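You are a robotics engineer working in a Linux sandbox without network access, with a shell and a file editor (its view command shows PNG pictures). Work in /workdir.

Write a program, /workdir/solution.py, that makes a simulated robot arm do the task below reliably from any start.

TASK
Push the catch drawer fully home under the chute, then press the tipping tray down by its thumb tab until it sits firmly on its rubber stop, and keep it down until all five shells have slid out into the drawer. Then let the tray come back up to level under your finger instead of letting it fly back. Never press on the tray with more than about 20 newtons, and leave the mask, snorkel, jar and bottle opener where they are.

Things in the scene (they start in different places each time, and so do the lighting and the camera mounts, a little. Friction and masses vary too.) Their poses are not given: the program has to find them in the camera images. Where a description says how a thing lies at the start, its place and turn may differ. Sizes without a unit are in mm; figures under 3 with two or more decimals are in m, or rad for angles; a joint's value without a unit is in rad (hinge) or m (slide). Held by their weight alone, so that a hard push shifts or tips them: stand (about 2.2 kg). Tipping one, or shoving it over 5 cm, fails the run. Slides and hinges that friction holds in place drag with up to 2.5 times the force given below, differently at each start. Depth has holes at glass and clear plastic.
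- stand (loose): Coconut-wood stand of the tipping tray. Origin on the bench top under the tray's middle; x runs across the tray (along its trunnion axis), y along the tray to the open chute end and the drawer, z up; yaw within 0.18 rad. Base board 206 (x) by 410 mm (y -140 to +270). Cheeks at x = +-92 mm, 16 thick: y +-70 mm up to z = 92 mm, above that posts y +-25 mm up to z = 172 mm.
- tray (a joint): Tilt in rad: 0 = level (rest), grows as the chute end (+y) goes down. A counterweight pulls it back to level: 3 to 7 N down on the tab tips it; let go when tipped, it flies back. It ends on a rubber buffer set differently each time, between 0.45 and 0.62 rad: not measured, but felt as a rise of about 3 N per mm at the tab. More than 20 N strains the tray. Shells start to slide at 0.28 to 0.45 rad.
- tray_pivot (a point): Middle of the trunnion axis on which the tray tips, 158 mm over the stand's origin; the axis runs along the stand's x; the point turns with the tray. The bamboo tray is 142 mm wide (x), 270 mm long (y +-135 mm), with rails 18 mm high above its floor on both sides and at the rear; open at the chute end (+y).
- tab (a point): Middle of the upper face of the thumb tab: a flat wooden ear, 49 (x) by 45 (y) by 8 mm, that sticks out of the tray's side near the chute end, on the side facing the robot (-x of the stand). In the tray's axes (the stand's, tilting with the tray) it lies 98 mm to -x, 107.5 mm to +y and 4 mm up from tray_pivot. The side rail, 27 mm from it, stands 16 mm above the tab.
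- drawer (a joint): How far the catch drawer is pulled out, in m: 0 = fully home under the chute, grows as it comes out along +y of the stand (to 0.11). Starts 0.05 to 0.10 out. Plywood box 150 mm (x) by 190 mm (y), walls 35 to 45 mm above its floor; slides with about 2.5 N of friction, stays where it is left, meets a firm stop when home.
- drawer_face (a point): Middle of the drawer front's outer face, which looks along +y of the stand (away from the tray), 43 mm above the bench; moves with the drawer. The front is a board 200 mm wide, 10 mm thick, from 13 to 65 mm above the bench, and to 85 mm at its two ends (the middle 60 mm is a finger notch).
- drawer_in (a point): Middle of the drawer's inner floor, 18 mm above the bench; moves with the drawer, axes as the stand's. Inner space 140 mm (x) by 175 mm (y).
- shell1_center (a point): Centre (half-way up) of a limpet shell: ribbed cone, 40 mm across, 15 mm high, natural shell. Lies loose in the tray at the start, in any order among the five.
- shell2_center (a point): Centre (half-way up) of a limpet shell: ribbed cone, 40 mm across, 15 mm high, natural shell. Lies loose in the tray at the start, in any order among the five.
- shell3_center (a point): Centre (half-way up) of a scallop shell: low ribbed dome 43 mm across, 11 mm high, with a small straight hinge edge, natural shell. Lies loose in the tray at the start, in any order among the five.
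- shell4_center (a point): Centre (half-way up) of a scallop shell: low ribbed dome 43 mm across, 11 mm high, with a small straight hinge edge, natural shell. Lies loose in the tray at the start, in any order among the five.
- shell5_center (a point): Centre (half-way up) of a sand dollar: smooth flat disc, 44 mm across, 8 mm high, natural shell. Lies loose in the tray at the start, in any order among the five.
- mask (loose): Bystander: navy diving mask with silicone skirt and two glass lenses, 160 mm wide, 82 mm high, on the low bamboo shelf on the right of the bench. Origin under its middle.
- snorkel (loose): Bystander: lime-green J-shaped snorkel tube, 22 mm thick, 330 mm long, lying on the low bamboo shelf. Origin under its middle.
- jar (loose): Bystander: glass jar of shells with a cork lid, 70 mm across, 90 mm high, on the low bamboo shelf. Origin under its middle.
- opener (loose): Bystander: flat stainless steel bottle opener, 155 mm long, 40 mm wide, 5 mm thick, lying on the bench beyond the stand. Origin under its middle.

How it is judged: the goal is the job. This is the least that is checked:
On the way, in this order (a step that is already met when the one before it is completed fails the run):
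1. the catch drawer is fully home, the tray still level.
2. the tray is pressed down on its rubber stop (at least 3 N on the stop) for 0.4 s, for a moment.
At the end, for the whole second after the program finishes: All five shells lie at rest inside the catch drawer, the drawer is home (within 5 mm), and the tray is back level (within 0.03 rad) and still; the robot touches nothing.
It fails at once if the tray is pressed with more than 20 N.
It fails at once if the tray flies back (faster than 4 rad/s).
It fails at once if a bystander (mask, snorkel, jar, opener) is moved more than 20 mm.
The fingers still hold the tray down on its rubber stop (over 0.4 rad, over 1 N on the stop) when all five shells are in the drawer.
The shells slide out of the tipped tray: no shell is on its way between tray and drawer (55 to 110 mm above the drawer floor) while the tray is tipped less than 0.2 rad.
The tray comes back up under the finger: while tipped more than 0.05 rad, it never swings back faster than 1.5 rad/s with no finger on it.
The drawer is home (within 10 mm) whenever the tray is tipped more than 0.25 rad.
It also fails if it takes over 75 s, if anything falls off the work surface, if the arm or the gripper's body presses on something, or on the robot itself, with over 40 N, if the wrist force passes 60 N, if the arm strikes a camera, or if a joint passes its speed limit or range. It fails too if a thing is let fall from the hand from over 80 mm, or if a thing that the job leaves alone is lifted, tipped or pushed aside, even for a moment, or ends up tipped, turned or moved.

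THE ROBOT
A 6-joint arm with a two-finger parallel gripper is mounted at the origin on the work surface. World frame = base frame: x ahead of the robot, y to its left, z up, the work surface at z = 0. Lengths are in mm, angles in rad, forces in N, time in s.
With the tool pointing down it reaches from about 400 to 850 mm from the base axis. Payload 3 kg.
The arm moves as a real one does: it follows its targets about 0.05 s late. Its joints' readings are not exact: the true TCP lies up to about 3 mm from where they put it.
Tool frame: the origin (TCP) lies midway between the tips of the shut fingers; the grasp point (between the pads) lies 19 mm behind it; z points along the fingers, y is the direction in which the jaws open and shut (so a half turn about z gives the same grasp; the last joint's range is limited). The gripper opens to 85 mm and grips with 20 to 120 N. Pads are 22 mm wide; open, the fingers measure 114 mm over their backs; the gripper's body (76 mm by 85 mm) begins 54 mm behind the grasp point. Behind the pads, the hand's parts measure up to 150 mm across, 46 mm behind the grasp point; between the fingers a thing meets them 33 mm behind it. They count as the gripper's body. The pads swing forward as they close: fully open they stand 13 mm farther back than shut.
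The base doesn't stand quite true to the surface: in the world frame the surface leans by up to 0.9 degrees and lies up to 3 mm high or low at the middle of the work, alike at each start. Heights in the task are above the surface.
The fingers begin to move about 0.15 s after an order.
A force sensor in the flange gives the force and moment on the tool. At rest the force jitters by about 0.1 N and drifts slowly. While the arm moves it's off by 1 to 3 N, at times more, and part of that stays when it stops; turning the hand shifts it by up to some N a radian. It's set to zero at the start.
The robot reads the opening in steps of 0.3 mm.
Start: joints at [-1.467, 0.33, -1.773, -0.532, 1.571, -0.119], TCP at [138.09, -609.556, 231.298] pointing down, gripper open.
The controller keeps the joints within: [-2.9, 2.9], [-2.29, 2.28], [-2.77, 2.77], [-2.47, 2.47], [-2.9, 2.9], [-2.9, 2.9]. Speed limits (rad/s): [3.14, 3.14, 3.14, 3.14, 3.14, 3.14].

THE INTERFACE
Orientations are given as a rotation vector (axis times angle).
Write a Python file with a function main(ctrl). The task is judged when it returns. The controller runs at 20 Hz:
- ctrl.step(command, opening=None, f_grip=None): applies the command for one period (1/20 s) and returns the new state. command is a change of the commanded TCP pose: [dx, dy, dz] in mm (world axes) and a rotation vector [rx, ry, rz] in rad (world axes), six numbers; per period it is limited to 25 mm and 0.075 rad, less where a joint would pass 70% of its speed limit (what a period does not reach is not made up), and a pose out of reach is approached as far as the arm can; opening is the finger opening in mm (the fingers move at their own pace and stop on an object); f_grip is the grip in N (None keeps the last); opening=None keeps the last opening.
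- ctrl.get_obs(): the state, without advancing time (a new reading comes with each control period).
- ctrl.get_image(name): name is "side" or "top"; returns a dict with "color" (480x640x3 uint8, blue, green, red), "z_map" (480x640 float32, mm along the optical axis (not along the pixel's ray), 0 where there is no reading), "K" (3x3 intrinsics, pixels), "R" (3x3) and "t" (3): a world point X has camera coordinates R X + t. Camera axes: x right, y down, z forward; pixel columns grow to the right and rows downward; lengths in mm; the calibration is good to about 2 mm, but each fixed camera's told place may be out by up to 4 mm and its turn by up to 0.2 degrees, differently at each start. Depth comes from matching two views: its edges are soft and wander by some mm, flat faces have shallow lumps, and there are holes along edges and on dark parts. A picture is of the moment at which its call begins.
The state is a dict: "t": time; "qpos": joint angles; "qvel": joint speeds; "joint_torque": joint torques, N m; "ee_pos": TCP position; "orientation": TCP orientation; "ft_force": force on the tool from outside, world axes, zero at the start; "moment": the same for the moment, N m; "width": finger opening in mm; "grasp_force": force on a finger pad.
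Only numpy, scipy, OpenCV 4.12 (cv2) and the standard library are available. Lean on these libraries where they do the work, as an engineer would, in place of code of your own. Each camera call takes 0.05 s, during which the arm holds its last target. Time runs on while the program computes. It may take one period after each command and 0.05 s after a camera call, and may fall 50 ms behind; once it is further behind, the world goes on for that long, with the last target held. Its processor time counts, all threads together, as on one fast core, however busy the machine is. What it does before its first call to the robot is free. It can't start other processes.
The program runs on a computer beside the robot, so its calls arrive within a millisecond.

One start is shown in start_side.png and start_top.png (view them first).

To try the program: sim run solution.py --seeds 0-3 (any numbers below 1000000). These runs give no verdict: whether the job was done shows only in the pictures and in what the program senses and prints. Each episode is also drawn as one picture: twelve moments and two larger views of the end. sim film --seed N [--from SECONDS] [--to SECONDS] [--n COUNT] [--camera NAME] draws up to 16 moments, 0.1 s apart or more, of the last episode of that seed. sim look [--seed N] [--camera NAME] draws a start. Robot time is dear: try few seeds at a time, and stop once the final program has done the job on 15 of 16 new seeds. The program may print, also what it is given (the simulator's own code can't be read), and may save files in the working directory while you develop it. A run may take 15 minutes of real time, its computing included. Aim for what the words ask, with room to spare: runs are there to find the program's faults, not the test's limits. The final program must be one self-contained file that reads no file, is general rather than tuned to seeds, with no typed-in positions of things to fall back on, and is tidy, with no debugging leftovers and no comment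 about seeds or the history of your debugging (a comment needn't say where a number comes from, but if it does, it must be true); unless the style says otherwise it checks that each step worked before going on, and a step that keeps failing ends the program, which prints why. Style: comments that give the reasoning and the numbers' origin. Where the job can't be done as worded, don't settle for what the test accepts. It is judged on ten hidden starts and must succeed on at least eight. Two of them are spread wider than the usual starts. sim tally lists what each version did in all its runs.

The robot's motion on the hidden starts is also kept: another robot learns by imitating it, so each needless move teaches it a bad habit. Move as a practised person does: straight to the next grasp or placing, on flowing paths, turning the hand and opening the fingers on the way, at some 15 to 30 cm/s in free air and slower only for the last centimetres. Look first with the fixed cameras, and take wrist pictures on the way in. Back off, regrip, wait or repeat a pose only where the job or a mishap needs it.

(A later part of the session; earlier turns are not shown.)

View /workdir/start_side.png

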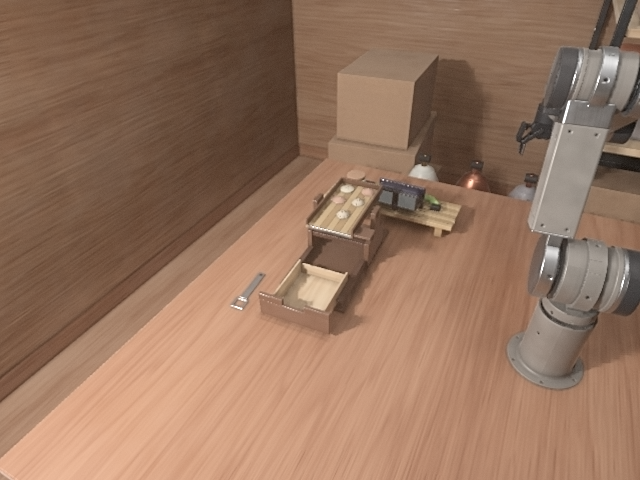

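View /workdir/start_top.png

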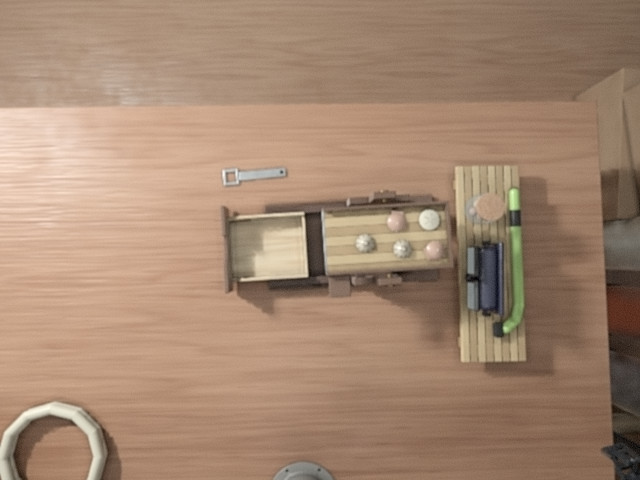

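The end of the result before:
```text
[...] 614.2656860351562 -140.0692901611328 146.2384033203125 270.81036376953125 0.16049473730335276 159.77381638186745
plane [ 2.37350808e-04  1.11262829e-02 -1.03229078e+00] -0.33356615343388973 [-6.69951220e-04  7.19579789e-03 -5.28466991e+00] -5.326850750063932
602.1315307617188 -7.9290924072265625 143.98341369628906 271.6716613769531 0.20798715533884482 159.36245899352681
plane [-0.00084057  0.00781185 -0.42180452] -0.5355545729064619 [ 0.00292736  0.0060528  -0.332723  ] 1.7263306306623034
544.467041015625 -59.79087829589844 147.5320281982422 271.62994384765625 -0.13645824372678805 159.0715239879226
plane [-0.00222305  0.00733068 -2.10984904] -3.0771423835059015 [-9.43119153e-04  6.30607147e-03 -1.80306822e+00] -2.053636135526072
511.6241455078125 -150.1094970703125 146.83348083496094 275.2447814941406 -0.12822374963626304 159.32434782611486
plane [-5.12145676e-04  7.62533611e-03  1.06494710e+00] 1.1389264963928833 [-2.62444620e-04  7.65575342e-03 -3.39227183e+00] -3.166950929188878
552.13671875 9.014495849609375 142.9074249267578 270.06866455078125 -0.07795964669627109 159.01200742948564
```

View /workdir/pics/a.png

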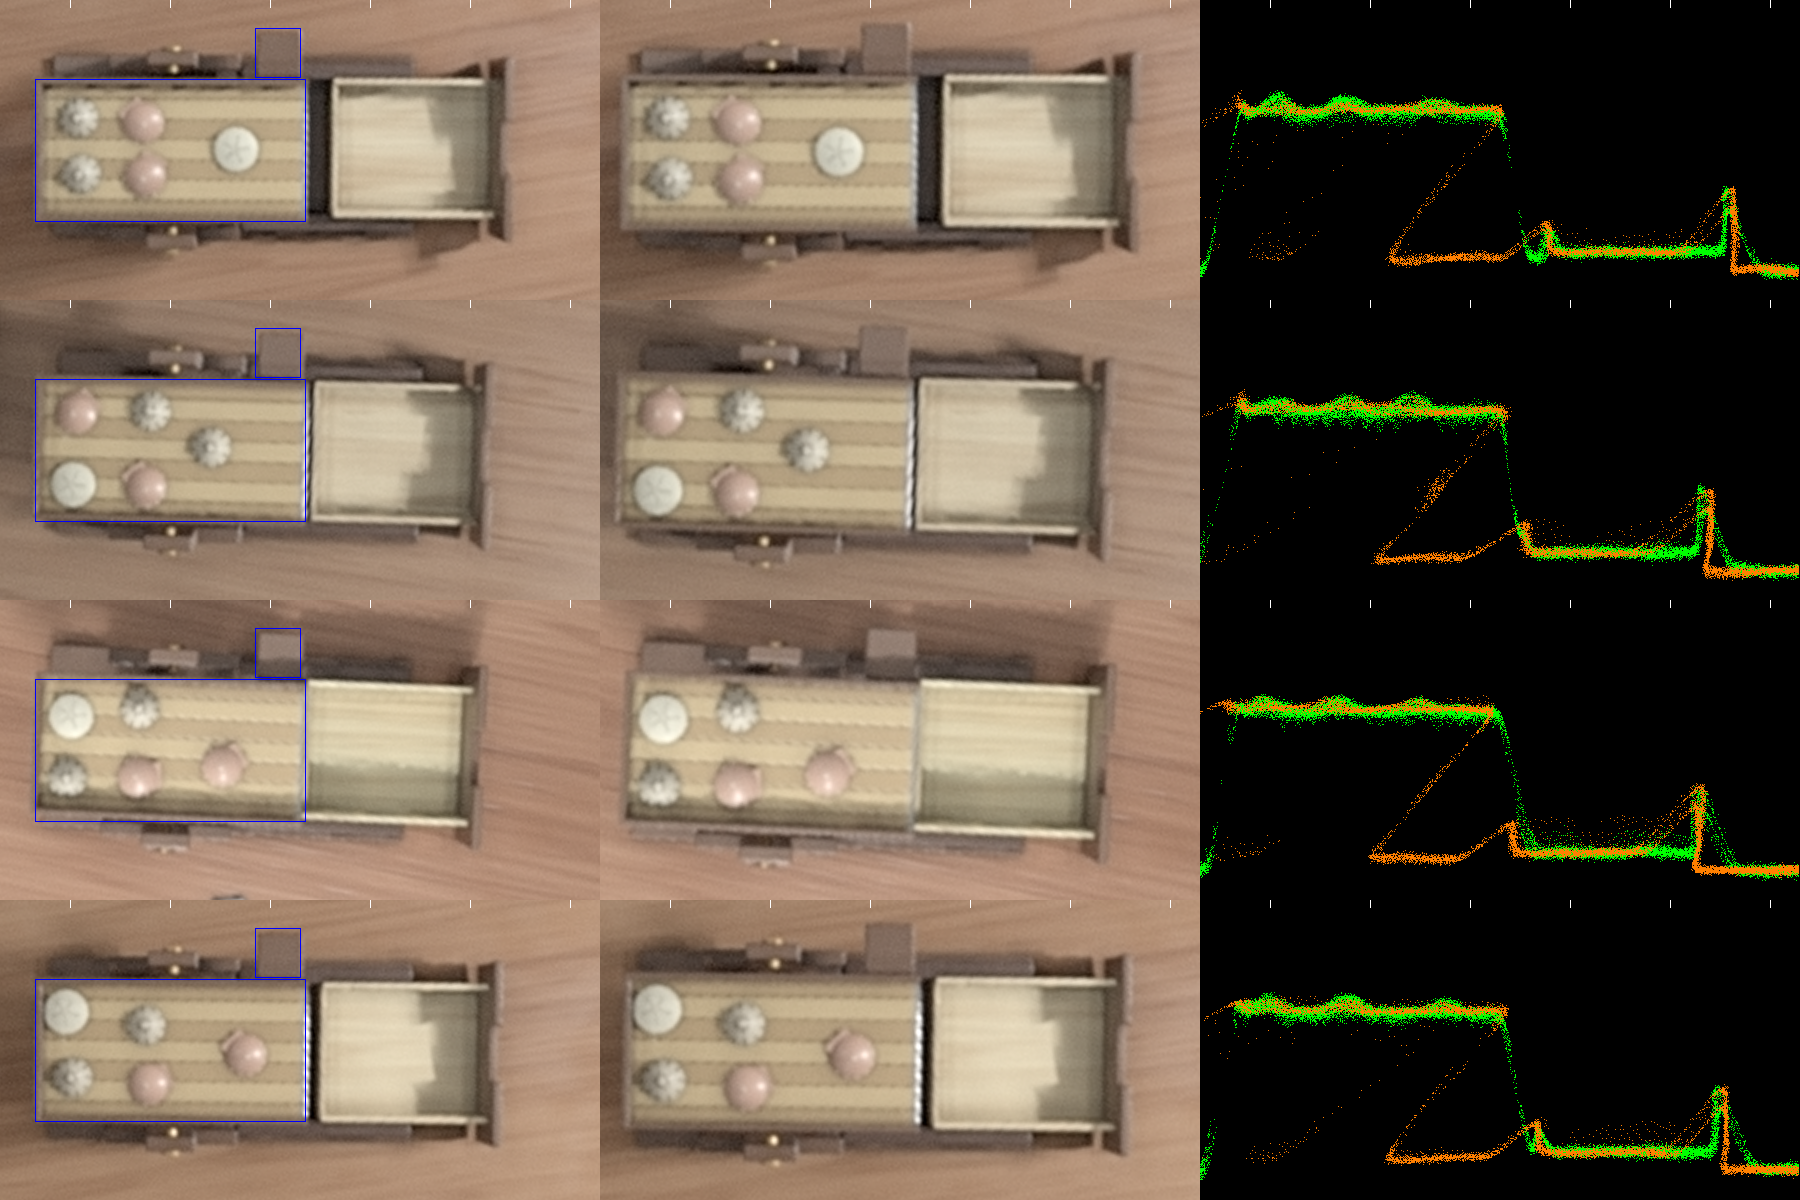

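```bash
cd /workdir; cat > solution.py <<'E'
import cv2
import numpy as np
from scipy import ndimage, optimize
from scipy.interpolate import CubicSpline
from scipy.spatial.transform import Rotation

DT = 0.05
PIVOT_Z = 158.0
TRAY_HALF = np.array([71.0, 135.0])
TAB = np.array([-98.0, 107.5, 4.0])
TAB_HALF = np.array([24.5, 22.5])
FRONT_HALF_THICK = 5.0
HOME_Y = 265.0
LEAN = 0.3
TIP_HALF = 7.0


class Failure(Exception):
    pass


def cloud(image):
    z, K = image["z_map"], image["K"]
    v, u = np.indices(z.shape, dtype=np.float32)
    rays = np.dstack([(u - K[0, 2]) / K[0, 0], (v - K[1, 2]) / K[1, 1], np.ones_like(z)])
    return (rays * z[..., None] - image["t"]) @ image["R"], z > 0


def bench_plane(points, valid):
    p = points[::4, ::4][valid[::4, ::4]]
    reach = np.hypot(p[:, 0], p[:, 1])
    p = p[(p[:, 0] > 200) & (reach < 850) & (np.abs(p[:, 2]) < 25)]
    A = np.c_[p[:, :2], np.ones(len(p))]
    keep = np.ones(len(p), bool)
    for tolerance in (8, 5, 3, 3):
        plane = np.linalg.lstsq(A[keep], p[keep, 2], rcond=None)[0]
        keep = np.abs(A @ plane - p[:, 2]) < tolerance
    return plane


def box_distance(p, centre, half):
    d = np.abs(p - centre) - half
    return np.linalg.norm(np.maximum(d, 0), axis=1) + np.minimum(d.max(axis=1), 0)


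class Frame:
    def __init__(self, origin, axes):
        self.origin, self.axes = origin, axes

    def world(self, p):
        return np.asarray(p) @ self.axes.T + self.origin

    def local(self, p):
        return (p - self.origin) @ self.axes


def find_stand(image):
    points, valid = cloud(image)
    a, b, c = bench_plane(points, valid)
    bench = Frame(np.array([0, 0, c]), Rotation.from_rotvec([b, -a, 0]).as_matrix())
    points = bench.local(points)
    nearest = ndimage.distance_transform_edt(~valid, return_distances=False, return_indices=True)
    height = points[..., 2][tuple(nearest)]
    high = ((height > 125) & (height < 200)).astype(np.uint8)
    high = cv2.morphologyEx(high, cv2.MORPH_CLOSE, np.ones((3, 3)))

    def on_tray_plane(contour):
        pixels = np.c_[contour[:, 0], np.ones(len(contour))]
        rays = pixels @ np.linalg.inv(image["K"]).T @ image["R"] @ bench.axes
        eye = bench.local(-image["t"] @ image["R"])
        return (eye + rays * ((PIVOT_Z + 7 - eye[2]) / rays[:, 2:]))[:, :2]

    def outlines(mask):
        return [on_tray_plane(c) for c in cv2.findContours(mask, cv2.RETR_EXTERNAL, cv2.CHAIN_APPROX_NONE)[0]]

    core = cv2.morphologyEx(high, cv2.MORPH_OPEN, cv2.getStructuringElement(cv2.MORPH_ELLIPSE, (35, 35)))
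    boxes = [cv2.minAreaRect(o.astype(np.float32)) for o in outlines(core)]
    boxes = [box for box in boxes if np.abs(np.sort(box[1]) - 2 * TRAY_HALF).max() < 35]
    if len(boxes) != 1:
        raise Failure("cannot make out the level tray in the top picture")
    centre, _, degrees = boxes[0]
    yaw = np.radians((degrees + 45) % 90 - 45)
    edge = np.vstack(outlines(high))

    def in_tray(pose, p):
        cos, sin = np.cos(pose[2]), np.sin(pose[2])
        return (p - pose[:2]) @ np.array([[cos, -sin], [sin, cos]])

    def misfit(pose, p):
        q = in_tray(pose, p)
        return np.minimum(box_distance(q, 0, TRAY_HALF), box_distance(q, TAB[:2], TAB_HALF)) - pose[3]

    guess = np.array([*centre, yaw, 0.0])
    edge = edge[(np.abs(misfit(guess, edge)) < 20) & (np.abs(in_tray(guess, edge)[:, 1]) > 40)]
    fit = optimize.least_squares(misfit, guess, args=(edge,), loss="soft_l1", f_scale=2.0)
    if np.median(np.abs(fit.fun)) > 4:
        raise Failure("the tray's outline does not match its description")
    return Frame(bench.world([*fit.x[:2], 0]), bench.axes @ Rotation.from_euler("z", fit.x[2]).as_matrix())


def drawer_face_y(image, stand):
    points, valid = cloud(image)
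    x, y, z = stand.local(points[valid]).T
    front = (np.abs(x) < 95) & (y > HOME_Y - 25) & (y < HOME_Y + 130) & (z > 66) & (z < 95)
    if front.sum() < 15:
        raise Failure("cannot see the drawer front")
    return np.median(y[front]) + FRONT_HALF_THICK


class Arm:
    def __init__(self, ctrl):
        self.ctrl = ctrl
        self.obs = ctrl.get_obs()
        self.target = self.obs["ee_pos"].copy()
        self.turn = Rotation.from_rotvec(self.obs["orientation"])
        self.forces = [self.obs["ft_force"]]

    def step(self, target, turn=None):
        turn = self.turn if turn is None else turn
        command = np.r_[target - self.target, (turn * self.turn.inv()).as_rotvec()]
        self.obs = self.ctrl.step(command, opening=0, f_grip=30)
        self.target, self.turn = np.array(target), turn
        self.forces.append(self.obs["ft_force"])

    def glide(self, via, speed, end_speed=0.0, start_speed=0.0, turn=None, accel=600.0):
        knots = np.vstack([self.target, via])
        u = np.r_[0, np.cumsum(np.linalg.norm(np.diff(knots, axis=0), axis=1) ** 0.5)]
        path = CubicSpline(u, knots, bc_type="natural")(np.linspace(0, u[-1], 400))
        ds = np.linalg.norm(np.diff(path, axis=0), axis=1)
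        s = np.r_[0, np.cumsum(ds)]
        bend = np.linalg.norm(np.gradient(np.gradient(path, s, axis=0), s, axis=0), axis=1)
        v = np.minimum(speed, np.sqrt(accel / np.maximum(bend, 1e-6)))
        v[0], v[-1] = start_speed, end_speed
        v = np.sqrt((v ** 2 + 2 * accel * np.abs(s[:, None] - s)).min(axis=1))
        t = np.r_[0, np.cumsum(2 * ds / (v[1:] + v[:-1]))]
        first = self.turn
        swing = np.zeros(3) if turn is None else (turn * first.inv()).as_rotvec()
        for now in np.linspace(0, t[-1], int(np.ceil(t[-1] / DT)) + 1)[1:]:
            share = min(np.interp(now, t, s) / (0.9 * s[-1]), 1)
            self.step(np.array([np.interp(now, t, axis) for axis in path.T]),
                      Rotation.from_rotvec(swing * share ** 2 * (3 - 2 * share)) * first)


def main(ctrl):
    top = ctrl.get_image("top")
    stand = find_stand(top)
    face = drawer_face_y(top, stand)
    print("stand", stand.origin, stand.axes[:, 1], "face", face)
    ctrl.stand = stand
    arm = Arm(ctrl)
    hand = Rotation.from_matrix(stand.axes) * Rotation.from_euler("x", np.pi - LEAN)
    edge = hand.apply([0, TIP_HALF, 0])
    W = lambda p: stand.world(p) - edge
    here = arm.target
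    over = W([-40, 100, 225])
    mid = (here + over) / 2
    mid[:2] *= 520 / np.hypot(*mid[:2])
    mid[2] = 240
    arm.glide([mid, over, W([-5, face - 10, 125]), W([0, face + 28, 65]), W([0, face + 12, 42])], 280, 40, turn=hand)
    y = face + 12
    print('push', arm.obs['t'])
    while y > HOME_Y + 22:
        y -= 3 if y < face - 8 else 1.5
        arm.step(W([0, y, 42]))
    for i in range(6):
        y -= 0.5
        arm.step(W([0, y, 42]))
    base = np.mean(arm.forces[-3:], axis=0)
    while y > HOME_Y - 15 and (arm.forces[-1] - base) @ stand.axes[:, 1] < 3:
        y -= 0.5
        arm.step(W([0, y, 42]))
    print('home', y, arm.obs['t'])
    print('face', drawer_face_y(ctrl.get_image("top"), stand))
    arm.glide([W([-5, y + 12, 65]), W([-30, y, 125]), W([-85, 160, 195]), W([-102, 113, 188]), W([-102, 108, 174])], 220, 20)
    z = 174
    base = np.mean(arm.forces[-3:], axis=0)
    while z > 150 and (arm.forces[-1] - base)[2] < 2.0:
        z -= 1
        arm.step(W([-102, 108, z]))
    z0 = stand.local(arm.obs['ee_pos'] + edge)[2] + 0.5
    print('touch', z0, arm.obs['t'])
    arc = lambda a: W([-102, 108 * np.cos(a) + 4 * np.sin(a), z0 - 4 + 4 * np.cos(a) - 108 * np.sin(a)])
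    a = (z0 - z) / 108
    while a < 0.36:
        a += 0.03
        arm.step(arc(a))
    for i in range(4):
        a += 0.006
        arm.step(arc(a))
    hold = np.mean(arm.forces[-2:], axis=0)
    while a < 0.7 and np.linalg.norm(arm.forces[-1] - hold) < 4:
        a += 0.006
        arm.step(arc(a))
    print('stop', a, arm.obs['t'])
    for i in range(5):
        ctrl.get_image("top")
        for j in range(5):
            arm.step(arc(a))
    ctrl.get_image("side")
    while a > -0.05:
        a -= 0.025
        arm.step(arc(a))
    arm.glide([arm.target + [0, 0, 30]], 100, 0, 50)
    ctrl.get_image("top")
E
cat > wrap.py <<'E'

_main = main
class _Log:
    def __init__(s, c): s.c=c; s.L=[]; s.I=[]
    def get_obs(s): return s.c.get_obs()
    def get_image(s,n):
        t=s.c.get_obs()['t']; im=s.c.get_image(n); s.I.append((t,n,im)); return im
    def step(s,cmd,**k):
        o=s.c.step(cmd,**k); s.L.append((np.array(cmd),o)); return o
def main(ctrl):
    import pickle
    l=_Log(ctrl)
    try: _main(l)
    finally:
        key=int(abs(l.I[0][2]['t'][0])*1000); print('log',key)
        pickle.dump((l.L,l.I),open('/workdir/logs/%d.pkl'%key,'wb'))
E
mkdir -p logs; cat > t.py <<'E'
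import glob,pickle,time,numpy as np,solution as S
for f in sorted(glob.glob('data/*.pkl')):
    d=pickle.load(open(f,'rb'));t=time.process_time();s=S.find_stand(d['top'])
    print(s.origin.round(1),np.arctan2(s.axes[1,0],s.axes[0,0]).round(3),S.drawer_face_y(d['top'],s),time.process_time()-t)
E
python3 t.py && cat solution.py wrap.py > dev.py && sim run dev.py --seeds 0; ls pics
```

```text
[562.6 -85.8   4.3] -0.173 360.5145288892891 0.35461929999999997
[ 611.5 -139.1   -2.6] 0.131 335.05191693762 0.53902808
[601.2  -8.8  -0.9] 0.167 334.9907540045582 0.5641746810000003
[543.5 -59.6  -1.5] -0.158 353.6088707442549 0.5526008809999996
[ 511.5 -148.2   -4.4] -0.167 353.0547733985767 0.5644818210000002
[553.    7.8   0.8] -0.086 323.9297600128082 0.5607231300000004
seed 0: ran (16.75 s)
  peaks (forces smoothed over 0.04 s; joint_speed as a share of its limit): {'wrist_N': 14.56, 'joint_speed': 0.19}
  printed:
    stand [562.58769301 -85.68762545   4.3299646 ] [0.17240139 0.98500755 0.00615467] face 360.05997281156573
    push 4.65
    home 273.55997281156573 7.6
    face 271.88734524347234
    touch 161.12488152536272 10.2
    stop 0.547674828938544 12.2
    log 46690
seed 0 drawn, picture: /workdir/pics/film_7_0.png
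1 run
a.png
b.png
film_7_0.png
```

View /workdir/pics/film_7_0.png

```bash
cd /workdir; cat > l.py <<'E'
import sys,pickle,numpy as np,solution as S
L,I=pickle.load(open('logs/%s.pkl'%sys.argv[1],'rb'));s=S.find_stand(I[0][2])
t0,t1=map(float,sys.argv[2:4]);st=int(sys.argv[4]) if len(sys.argv)>4 else 1
np.set_printoptions(precision=1,suppress=True,linewidth=200,floatmode='fixed')
for c,o in L[::st]:
    if t0<=o['t']<=t1: print('%.2f'%o['t'],'v%3.0f'%(np.linalg.norm(c[:3])*20),s.local(o['ee_pos']),o['ft_force']@s.axes,'%.0f'%o['width'], o['qpos'] if st>1 else '')
E
python3 l.py 46690 0 4.6 3; python3 l.py 46690 4.6 17
```

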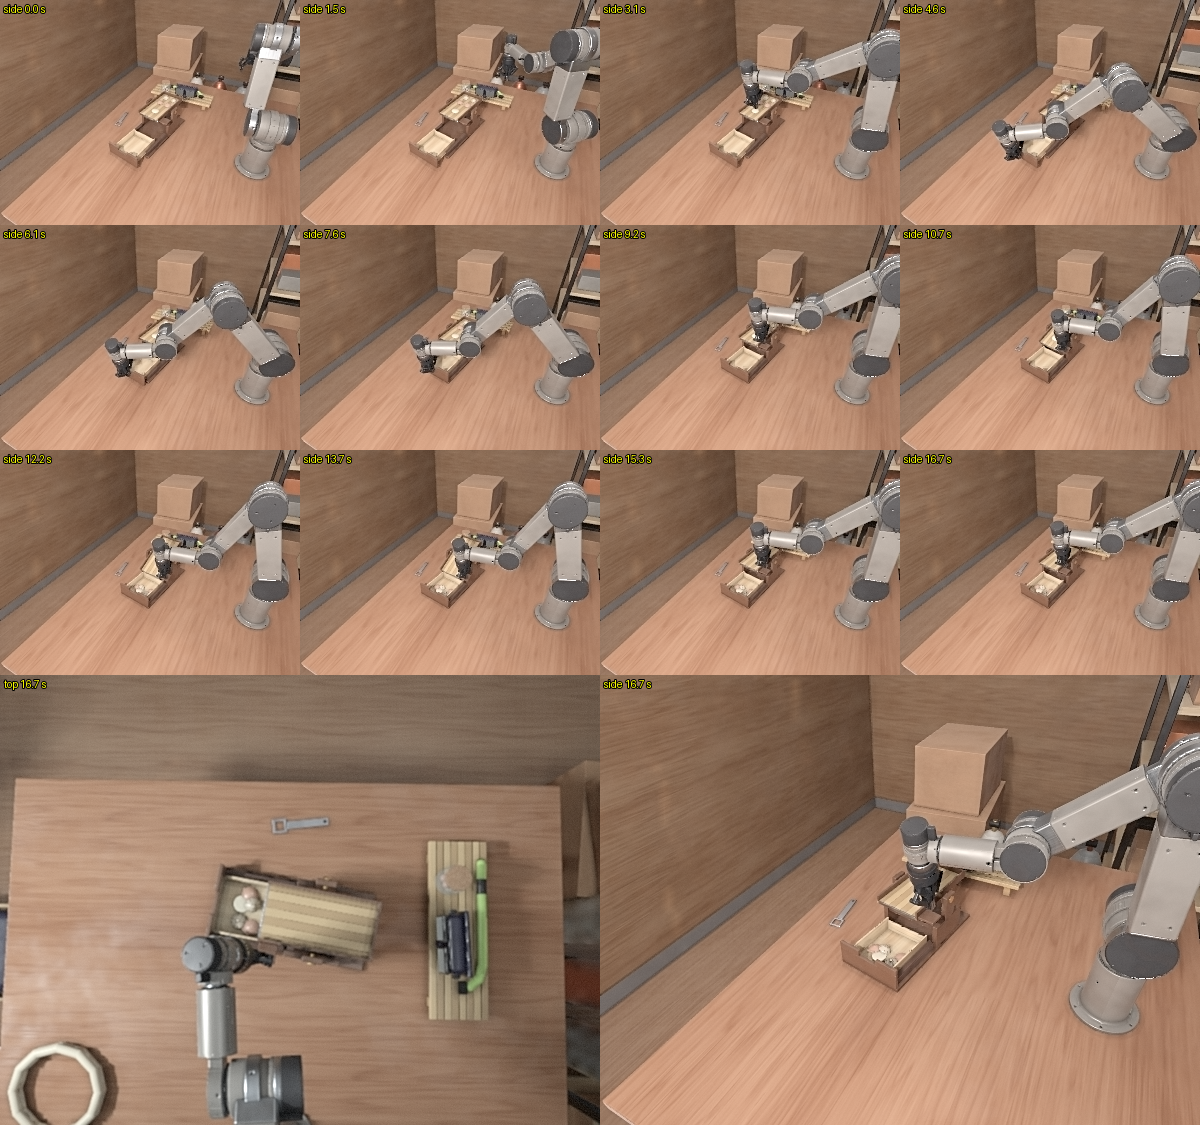

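```text
0.10 v 32 [-328.6 -587.6  229.0] [ 0.0 -0.2  0.1] 85 [-1.5  0.3 -1.8 -0.5  1.6 -0.1]
0.25 v106 [-326.0 -583.2  228.0] [-0.7 -0.8 -0.5] 80 [-1.5  0.3 -1.8 -0.5  1.6 -0.1]
0.40 v194 [-312.0 -566.5  228.9] [-1.4 -1.0  0.5] 59 [-1.4  0.3 -1.8 -0.5  1.6 -0.1]
0.55 v277 [-289.5 -539.4  230.0] [-1.0  0.1 -1.7] 36 [-1.4  0.3 -1.9 -0.6  1.6 -0.0]
0.70 v279 [-263.3 -506.4  230.9] [-1.5 -0.5 -0.5] 12 [-1.3  0.2 -1.9 -0.6  1.6 -0.0]
0.85 v279 [-237.9 -473.0  231.8] [ 0.3 -1.2 -0.0] 0 [-1.2  0.2 -2.0 -0.6  1.6  0.0]
1.00 v279 [-213.5 -438.9  232.6] [-1.1 -0.0 -1.3] 0 [-1.2  0.2 -2.0 -0.6  1.5  0.1]
1.15 v279 [-190.1 -404.1  233.5] [-0.4 -0.3 -0.6] 0 [-1.1  0.1 -2.0 -0.6  1.5  0.1]
1.30 v279 [-168.2 -368.5  234.5] [-2.7 -0.5 -0.7] 0 [-1.0  0.1 -2.1 -0.6  1.5  0.1]
1.45 v279 [-148.1 -331.8  235.6] [-1.6 -1.6 -1.0] 0 [-0.9  0.1 -2.1 -0.6  1.5  0.2]
1.60 v279 [-129.7 -294.2  236.9] [-1.9  1.1 -1.0] 0 [-0.9  0.1 -2.1 -0.6  1.5  0.2]
1.75 v279 [-113.0 -256.0  239.3] [-2.8  0.6 -1.8] 0 [-0.8  0.0 -2.1 -0.6  1.5  0.2]
1.90 v279 [ -98.7 -216.7  241.4] [-1.8 -1.3 -0.8] 0 [-0.7  0.0 -2.1 -0.6  1.5  0.2]
2.05 v279 [ -87.0 -176.3  242.2] [-1.2 -0.7 -0.6] 0 [-0.6  0.0 -2.1 -0.6  1.4  0.2]
2.20 v279 [ -78.1 -135.1  241.2] [-5.1 -1.0 -0.8] 0 [-0.5  0.0 -2.1 -0.6  1.4  0.3]
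2.35 v279 [-72.0 -93.4 239.5] [-3.3 -1.7 -2.1] 0 [-0.4  0.0 -2.1 -0.6  1.4  0.3]
2.50 v279 [-64.4 -52.4 241.0] [-4.3 -1.5 -1.4] 0 [-0.3  0.0 -2.1 -0.6  1.4  0.3]
2.65 v279 [-57.9 -11.2 239.1] [-3.9 -1.8 -1.2] 0 [-0.2  0.0 -2.1 -0.5  1.4  0.3]
2.80 v279 [-51.9  30.0 235.9] [-3.3 -2.3 -2.3] 0 [-0.1  0.1 -2.1 -0.5  1.4  0.3]
2.95 v279 [-46.3  71.1 231.1] [-4.2 -2.0  0.1] 0 [-0.1  0.1 -2.0 -0.5  1.3  0.4]
3.10 v279 [-40.7 111.9 224.6] [-3.9 -1.3 -0.2] 0 [ 0.0  0.2 -2.0 -0.5  1.3  0.4]
3.25 v279 [-35.1 152.4 216.0] [-4.7 -3.1 -0.1] 0 [ 0.1  0.2 -1.9 -0.5  1.3  0.4]
3.40 v279 [-29.5 192.4 205.4] [-6.1 -3.6 -0.0] 0 [ 0.2  0.3 -1.9 -0.5  1.3  0.4]
3.55 v279 [-23.8 231.8 192.6] [-4.9 -3.9 -1.8] 0 [ 0.2  0.4 -1.8 -0.5  1.3  0.5]
3.70 v279 [-18.2 270.3 177.5] [-4.9 -3.8 -0.3] 0 [ 0.3  0.4 -1.7 -0.5  1.3  0.5]
3.85 v279 [-12.5 307.3 159.6] [-4.6 -3.8  0.1] 0 [ 0.3  0.5 -1.6 -0.5  1.3  0.5]
4.00 v279 [ -7.0 341.8 138.0] [-6.4 -2.3 -0.8] 0 [ 0.4  0.6 -1.6 -0.5  1.3  0.6]
4.15 v253 [ -4.9 371.6 109.2] [-5.1 -3.3 -1.4] 0 [ 0.4  0.7 -1.5 -0.5  1.3  0.6]
4.30 v163 [ -2.9 389.7  81.7] [-4.5 -2.9 -1.4] 0 [ 0.4  0.8 -1.5 -0.5  1.3  0.6]
4.45 v119 [ -0.7 393.9  62.8] [-5.0 -3.2 -2.3] 0 [ 0.4  0.8 -1.4 -0.5  1.3  0.6]
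4.60 v 85 [ -1.1 389.5  50.1] [-5.2 -2.6 -0.9] 0 [ 0.4  0.8 -1.5 -0.6  1.3  0.6]
4.60 v 85 [ -1.1 389.5  50.1] [-5.2 -2.6 -0.9] 0 
4.65 v 55 [ -1.3 386.3  46.7] [-5.0 -3.4 -1.5] 0 
4.70 v 30 [ -1.3 383.5  44.3] [-5.4 -3.3 -0.7] 0 
4.75 v 30 [ -1.2 381.0  43.0] [-5.1 -3.9 -0.7] 0 
4.80 v 30 [ -1.2 378.7  41.7] [-5.7 -2.9 -1.3] 0 
4.85 v 30 [ -1.2 376.3  40.4] [-4.9 -3.8 -1.1] 0 
4.90 v 30 [ -1.3 374.0  39.1] [-5.1 -3.0 -0.8] 0 
4.95 v 30 [ -1.4 371.9  37.9] [-5.0 -2.6 -1.1] -0 
5.00 v 30 [ -1.4 370.3  37.2] [-5.6  0.4  1.4] -0 
5.05 v 30 [ -1.4 368.7  37.2] [-5.8  0.7  0.2] -0 
5.10 v 30 [ -1.5 367.0  37.3] [-5.6  0.7 -3.9] -0 
5.15 v 30 [ -1.5 365.3  37.6] [-6.7  0.1 -4.2] -0 
5.20 v 30 [ -1.3 363.8  38.0] [-6.3  0.0 -3.9] -0 
5.25 v 30 [ -1.2 362.3  38.5] [-6.0 -0.4 -3.7] -0 
5.30 v 30 [ -1.0 360.9  38.9] [-5.2  1.3 -4.4] -0 
5.35 v 30 [ -0.7 359.2  39.3] [-6.5  1.3 -2.9] -0 
5.40 v 60 [ -0.6 357.3  39.6] [-6.1  1.9 -4.9] -0 
5.45 v 60 [ -0.5 354.5  39.8] [-6.7  0.9 -3.3] -0 
5.50 v 60 [ -0.4 351.4  39.9] [-6.9  0.6 -4.2] -0 
5.55 v 60 [ -0.3 348.2  40.1] [-6.6  1.7 -2.7] -0 
5.60 v 60 [ -0.2 345.2  40.2] [-7.3  1.3 -3.2] -0 
5.65 v 60 [ -0.1 342.1  40.3] [-7.3  0.8 -3.2] -0 
5.70 v 60 [ -0.1 339.1  40.3] [-6.4  0.5 -3.8] -0 
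5.75 v 60 [ -0.0 336.0  40.4] [-6.4  1.0 -3.2] -0 
5.80 v 60 [ -0.0 333.0  40.4] [-6.8  1.3 -3.8] -0 
5.85 v 60 [ -0.0 330.0  40.4] [-6.2  1.2 -3.8] -0 
5.90 v 60 [  0.0 327.0  40.4] [-6.7 -0.4 -2.8] -0 
5.95 v 60 [  0.0 324.0  40.5] [-5.8  0.9 -3.6] -0 
6.00 v 60 [ -0.0 321.0  40.4] [-6.2  2.1 -3.6] -0 
6.05 v 60 [  0.0 318.0  40.5] [-7.0  1.0 -3.3] -0 
6.10 v 60 [  0.0 315.0  40.5] [-7.0  2.1 -3.8] -0 
6.15 v 60 [  0.0 312.0  40.5] [-6.6  1.5 -3.1] -0 
6.20 v 60 [  0.0 309.0  40.5] [-6.4  0.8 -3.3] -0 
6.25 v 60 [  0.0 306.0  40.5] [-7.4  0.9 -3.4] -0 
6.30 v 60 [  0.0 303.0  40.5] [-7.7  0.8 -3.3] -0 
6.35 v 60 [  0.0 300.0  40.5] [-6.9  1.1 -2.8] -0 
6.40 v 60 [  0.0 297.0  40.5] [-7.2  0.7 -3.6] -0 
6.45 v 60 [  0.0 294.0  40.5] [-7.4  1.4 -3.4] -0 
6.50 v 10 [  0.2 291.4  40.5] [-7.9 -0.8 -2.5] -0 
6.55 v 10 [  0.2 290.5  40.6] [-7.4  0.2 -3.1] -0 
6.60 v 10 [  0.2 290.1  40.6] [-6.6  0.5 -3.1] -0 
6.65 v 10 [  0.2 289.7  40.6] [-6.1  0.9 -3.5] -0 
6.70 v 10 [  0.2 289.3  40.6] [-5.5  1.5 -3.4] -0 
6.75 v 10 [  0.2 288.9  40.6] [-5.7  1.4 -3.1] -0 
6.80 v 10 [  0.2 288.4  40.6] [-6.2  1.1 -3.4] -0 
6.85 v 10 [  0.2 288.0  40.6] [-5.3  1.2 -3.4] -0 
6.90 v 10 [  0.2 287.5  40.6] [-5.8  1.0 -2.2] -0 
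6.95 v 10 [  0.2 287.0  40.6] [-5.6  1.1 -2.5] -0 
7.00 v 10 [  0.1 286.5  40.6] [-5.5  1.3 -3.1] -0 
7.05 v 10 [  0.2 285.9  40.6] [-5.7  0.4 -3.1] -0 
7.10 v 10 [  0.2 285.3  40.6] [-5.9  1.4 -2.5] -0 
7.15 v 10 [  0.2 284.8  40.6] [-5.7  1.1 -2.3] -0 
7.20 v 10 [  0.1 284.4  40.6] [-5.2  1.8 -2.8] -0 
7.25 v 10 [  0.1 283.9  40.6] [-4.9  1.2 -3.5] -0 
7.30 v 10 [  0.1 283.4  40.6] [-4.5  0.7 -3.0] -0 
7.35 v 10 [  0.1 282.9  40.6] [-4.4  0.8 -2.6] -0 
7.40 v 10 [  0.1 282.4  40.6] [-4.4  0.5 -2.4] -0 
7.45 v 10 [  0.1 281.9  40.6] [-4.0  0.3 -3.0] -0 
7.50 v 10 [  0.1 281.5  40.6] [-3.8  0.8 -2.4] -0 
7.55 v 10 [  0.1 281.0  40.6] [-3.7  2.4 -2.4] -0 
7.60 v 10 [  0.1 280.8  40.6] [-2.6  7.7 -5.1] -0 
7.70 v 15 [ -0.0 280.7  40.7] [-4.0  6.6 -8.0] -0 
7.75 v 44 [  0.2 280.8  41.4] [-5.9  3.9 -6.8] -0 
7.80 v 74 [  0.8 280.9  43.6] [-4.5 -0.6 -2.0] -0 
7.85 v104 [ -0.3 280.6  45.6] [-2.2  4.2 -6.0] -0 
7.90 v133 [ -1.8 281.2  48.8] [-5.2 -2.7 -2.0] -0 
7.95 v163 [ -2.7 282.9  54.8] [-5.8 -3.3 -1.3] -0 
8.00 v191 [ -4.5 285.1  62.5] [-5.9 -3.3 -1.7] -0 
8.05 v210 [ -6.4 287.0  72.2] [-5.6 -2.4 -3.3] -0 
8.10 v218 [ -7.8 288.5  84.3] [-4.5 -1.6 -0.4] -0 
8.15 v219 [-10.7 287.9  95.7] [-5.5 -3.7 -0.9] -0 
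8.20 v219 [-15.0 285.8 105.7] [-6.0 -2.5 -0.3] 0 
8.25 v219 [-20.0 283.3 115.0] [-4.7 -3.9 -0.8] 0 
8.30 v219 [-25.4 280.3 123.7] [-4.7 -2.4 -1.1] 0 
8.35 v219 [-30.4 275.5 131.8] [-5.7 -4.0 -0.8] 0 
8.40 v219 [-35.0 269.4 139.3] [-5.4 -2.8 -0.1] 0 
8.45 v219 [-39.3 262.4 146.4] [-5.9 -2.6 -0.4] 0 
8.50 v219 [-43.5 254.7 153.0] [-5.0 -2.1 -1.1] 0 
8.55 v219 [-47.7 246.7 159.2] [-5.2 -3.2 -1.2] 0 
8.60 v219 [-51.8 238.3 165.0] [-4.2 -4.1 -1.7] 0 
8.65 v219 [-55.9 229.7 170.5] [-4.8 -4.9 -1.8] 0 
8.70 v219 [-60.0 220.9 175.5] [-5.2 -3.6 -0.2] 0 
8.75 v219 [-64.0 211.8 180.2] [-3.9 -2.2 -1.0] 0 
8.80 v219 [-68.0 202.5 184.5] [-4.3 -2.3 -1.6] 0 
8.85 v219 [-72.1 193.0 188.4] [-5.9 -2.6 -1.5] 0 
8.90 v219 [-76.4 183.3 191.4] [-4.7 -4.4 -1.2] 0 
8.95 v219 [-81.1 173.2 193.5] [-6.6 -4.8 -1.0] 0 
9.00 v219 [-86.1 162.8 194.6] [-5.8 -4.3 -0.2] 0 
9.05 v215 [-90.1 152.7 195.6] [-6.3 -4.1 -0.6] 0 
9.10 v189 [-93.7 143.0 195.7] [-5.7 -3.7 -1.0] 0 
9.15 v159 [-96.8 134.3 194.6] [-4.8 -2.9  0.1] 0 
9.20 v129 [-99.3 127.2 192.4] [-5.1 -4.3 -0.7] 0 
9.25 v101 [-101.0  121.9  189.5] [-5.0 -3.7 -0.4] 0 
9.30 v 92 [-101.9  118.2  187.2] [-5.2 -3.9 -1.9] 0 
9.35 v 93 [-101.7  116.1  185.3] [-4.2 -3.1 -0.5] 0 
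9.40 v 64 [-101.4  114.9  181.9] [-6.2 -4.0 -0.6] 0 
9.45 v 35 [-101.3  114.4  178.7] [-5.3 -3.3 -0.6] 0 
9.50 v 20 [-101.2  114.2  176.3] [-5.0 -3.1 -1.5] 0 
9.55 v 20 [-101.3  114.1  174.6] [-5.3 -3.3 -0.8] 0 
9.60 v 20 [-101.4  114.1  173.0] [-4.9 -3.9  0.2] 0 
9.65 v 20 [-101.4  114.1  171.5] [-5.1 -4.5 -0.1] 0 
9.70 v 20 [-101.5  114.0  170.0] [-4.9 -3.9 -0.8] 0 
9.75 v 20 [-101.6  114.0  168.6] [-5.2 -4.1 -0.7] 0 
9.80 v 20 [-101.6  114.0  167.3] [-4.9 -3.3 -0.3] 0 
9.85 v 20 [-101.7  114.0  166.1] [-4.7 -3.1  0.4] 0 
9.90 v 20 [-101.7  114.0  164.9] [-5.7 -3.3  0.0] 0 
9.95 v 20 [-101.7  113.9  163.8] [-5.3 -3.6  0.1] 0 
10.00 v 20 [-101.7  113.9  162.7] [-5.5 -3.8 -0.7] 0 
10.05 v 20 [-101.8  113.9  161.7] [-5.9 -2.6 -0.7] 0 
10.10 v 20 [-101.8  113.9  160.6] [-5.0 -2.7  0.3] 0 
10.15 v 20 [-101.8  113.9  159.6] [-4.6 -2.3 -0.3] 0 
10.20 v 20 [-101.8  113.9  158.6] [-5.8 -3.1  1.7] -0 
10.25 v 65 [-101.5  114.0  157.4] [-8.9 -3.2  6.1] -0 
10.30 v 65 [-101.5  114.0  154.5] [-8.1 -2.7  5.4] -0 
10.35 v 65 [-101.5  113.9  151.2] [-7.8 -3.4  4.4] -0 
10.40 v 65 [-101.6  113.9  147.9] [-7.1 -2.9  4.8] -0 
10.45 v 65 [-101.6  113.8  144.7] [-6.8 -3.9  4.3] -0 
10.50 v 65 [-101.6  113.4  141.5] [-6.7 -3.7  5.3] -0 
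10.55 v 65 [-101.6  113.0  138.3] [-6.5 -2.5  5.2] -0 
10.60 v 65 [-101.6  112.5  135.1] [-5.8 -2.0  5.0] -0 
10.65 v 65 [-101.6  111.9  131.9] [-5.5 -1.2  4.9] -0 
10.70 v 65 [-101.6  111.2  128.7] [-4.4 -0.8  5.4] 0 
10.75 v 65 [-101.6  110.4  125.5] [-5.0 -0.3  4.3] 0 
10.80 v 65 [-101.6  109.6  122.4] [-4.2  0.4  4.2] 0 
10.85 v 13 [-101.7  108.7  119.7] [-3.1  1.1  2.4] -0 
10.90 v 13 [-101.8  108.3  118.6] [-2.0  2.1  3.4] -0 
10.95 v 13 [-101.7  108.1  118.1] [-3.0  2.6  3.0] -0 
11.00 v 13 [-101.7  107.9  117.5] [-3.0  2.9  2.5] -0 
11.05 v 13 [-101.7  107.7  116.9] [-3.0  2.8  3.0] -0 
11.10 v 13 [-101.8  107.5  116.3] [-3.5  2.1  2.7] -0 
11.15 v 13 [-101.8  107.3  115.7] [-3.9  2.7  2.4] -0 
11.20 v 13 [-101.8  107.0  115.1] [-4.0  2.6  2.4] -0 
11.25 v 13 [-101.8  106.8  114.5] [-4.0  2.6  2.7] -0 
11.30 v 13 [-101.8  106.5  113.9] [-4.9  1.8  3.2] -0 
11.35 v 13 [-101.8  106.3  113.3] [-4.5  2.8  2.5] -0 
11.40 v 13 [-101.8  106.1  112.7] [-4.0  2.8  2.9] -0 
11.45 v 13 [-101.8  105.8  112.1] [-3.8  2.4  2.3] -0 
11.50 v 13 [-101.8  105.5  111.5] [-3.9  2.9  1.9] -0 
11.55 v 13 [-101.9  105.3  110.9] [-3.8  2.8  2.7] -0 
11.60 v 13 [-101.9  105.0  110.3] [-3.9  2.8  2.9] -0 
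11.65 v 13 [-101.9  104.7  109.7] [-3.9  2.3  3.3] -0 
11.70 v 13 [-101.9  104.4  109.1] [-3.6  2.4  2.6] -0 
11.75 v 13 [-101.9  104.2  108.5] [-3.1  2.1  2.5] -0 
11.80 v 13 [-101.9  103.9  107.9] [-3.0  2.5  2.5] -0 
11.85 v 13 [-101.9  103.6  107.3] [-3.4  2.1  2.1] -0 
11.90 v 13 [-101.9  103.3  106.7] [-2.7  2.1  2.1] -0 
11.95 v 13 [-102.0  102.9  106.1] [-3.2  0.6  2.7] -0 
12.00 v 13 [-102.0  102.6  105.5] [-4.6 -0.5  3.3] -0 
12.05 v 13 [-102.0  102.2  104.9] [-5.3 -0.5  3.1] -0 
12.10 v 13 [-102.0  101.9  104.3] [-5.1 -0.5  3.6] -0 
12.15 v 13 [-102.0  101.6  103.8] [-4.6  0.1  4.4] -0 
12.20 v 13 [-101.9  101.3  103.3] [-7.9  1.9  8.6] -0 
12.30 v  0 [-101.8  101.2  103.0] [-11.3   2.6  11.6] -0 
12.35 v  0 [-101.8  101.2  103.0] [-11.0   2.5  11.7] -0 
12.40 v  0 [-101.8  101.2  103.0] [-11.3   2.6  12.0] -0 
12.45 v  0 [-101.8  101.2  103.0] [-11.2   2.5  11.9] -0 
12.50 v  0 [-101.8  101.2  103.0] [-11.0   2.6  12.0] -0 
12.60 v  0 [-101.8  101.2  103.0] [-10.8   2.5  11.9] -0 
12.65 v  0 [-101.8  101.2  103.0] [-11.0   2.6  12.0] -0 
12.70 v  0 [-101.8  101.2  103.0] [-11.0   2.8  11.8] -0 
12.75 v  0 [-101.8  101.2  103.0] [-11.3   2.5  12.0] -0 
12.80 v  0 [-101.8  101.2  103.0] [-11.1   2.8  12.0] -0 
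12.90 v  0 [-101.8  101.2  103.0] [-11.1   2.8  12.0] -0 
12.95 v  0 [-101.8  101.2  103.0] [-11.3   2.6  11.7] -0 
13.00 v  0 [-101.8  101.2  103.0] [-11.0   2.6  11.7] -0 
13.05 v  0 [-101.8  101.2  103.0] [-11.1   2.6  11.8] -0 
13.10 v  0 [-101.8  101.2  103.0] [-11.1   2.6  11.6] -0 
13.20 v  0 [-101.8  101.2  103.0] [-11.0   2.7  12.0] -0 
13.25 v  0 [-101.8  101.2  103.0] [-11.1   2.5  12.0] -0 
13.30 v  0 [-101.8  101.2  103.0] [-11.1   2.4  11.5] -0 
13.35 v  0 [-101.8  101.2  103.0] [-11.1   2.5  12.0] -0 
13.40 v  0 [-101.8  101.2  103.0] [-11.2   2.6  11.9] -0 
13.50 v  0 [-101.8  101.2  103.0] [-11.0   2.5  11.8] -0 
13.55 v  0 [-101.8  101.2  103.0] [-11.1   2.5  11.8] -0 
13.60 v  0 [-101.8  101.2  103.0] [-11.3   2.4  11.9] -0 
13.65 v  0 [-101.8  101.2  103.0] [-11.2   2.8  11.8] -0 
13.70 v  0 [-101.8  101.2  103.0] [-11.0   2.6  11.8] -0 
13.80 v 54 [-101.8  101.2  103.0] [-11.3   2.5  11.9] -0 
13.85 v 54 [-102.2  101.1  103.3] [-0.3  4.6  7.1] -0 
13.90 v 54 [-103.7  100.8  103.7] [-2.6  2.6  4.1] -0 
13.95 v 54 [-104.6  100.6  104.9] [-5.4  0.8  1.6] -0 
14.00 v 54 [-104.8  101.2  107.1] [-4.7  2.1  1.6] -0 
14.05 v 54 [-104.5  102.5  110.1] [-8.5  0.1  2.2] -0 
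14.10 v 54 [-104.0  103.9  113.5] [-8.6 -2.1  4.1] -0 
14.15 v 54 [-103.4  105.5  117.0] [-8.2 -2.2  3.2] 0 
14.20 v 54 [-102.9  106.9  120.5] [-7.8 -3.7  3.3] 0 
14.25 v 54 [-102.6  108.2  123.8] [-6.7 -4.0  3.5] -0 
14.30 v 54 [-102.4  109.4  126.9] [-6.8 -4.6  3.4] -0 
14.35 v 54 [-102.2  110.4  129.9] [-5.8 -4.6  3.0] -0 
14.40 v 54 [-102.1  111.2  132.8] [-5.2 -6.4  3.3] -0 
14.45 v 54 [-102.0  112.0  135.7] [-6.2 -5.6  2.9] -0 
14.50 v 54 [-102.0  112.6  138.5] [-5.9 -4.6  3.9] -0 
14.55 v 54 [-102.0  113.1  141.3] [-6.2 -6.0  2.7] -0 
14.60 v 54 [-101.9  113.5  144.0] [-5.4 -5.4  2.7] -0 
14.65 v 54 [-101.9  113.8  146.8] [-5.4 -5.7  2.2] -0 
14.70 v 54 [-101.9  114.0  149.5] [-5.8 -5.9  2.4] -0 
14.75 v 54 [-101.9  114.1  152.2] [-5.9 -6.3  2.4] -0 
14.80 v 54 [-101.9  114.1  154.9] [-5.8 -6.2  3.0] -0 
14.85 v 54 [-101.9  114.1  157.6] [-5.9 -6.2  2.0] -0 
14.90 v 54 [-102.1  114.2  160.2] [-5.4 -3.9 -1.5] -0 
14.95 v 54 [-102.2  114.1  162.7] [-5.7 -3.1 -1.6] -0 
15.00 v 57 [-102.2  114.2  165.5] [-5.9 -3.4 -1.9] -0 
15.05 v 81 [-102.2  114.2  168.6] [-5.6 -4.3 -0.6] -0 
15.10 v 90 [-102.2  114.2  172.5] [-5.8 -2.3 -0.9] -0 
15.15 v 90 [-102.2  114.2  177.0] [-6.3 -3.3 -1.6] 0 
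15.20 v 90 [-102.2  114.3  181.6] [-4.9 -3.8 -0.7] 0 
15.25 v 84 [-102.2  114.3  186.1] [-5.0 -2.9 -1.4] 0 
15.30 v 60 [-102.2  114.3  190.2] [-5.1 -3.8 -1.1] 0 
15.35 v 36 [-102.1  114.4  193.2] [-5.0 -3.7 -1.6] 0 
15.40 v 12 [-102.1  114.4  195.0] [-5.5 -3.5 -1.1] 0
```

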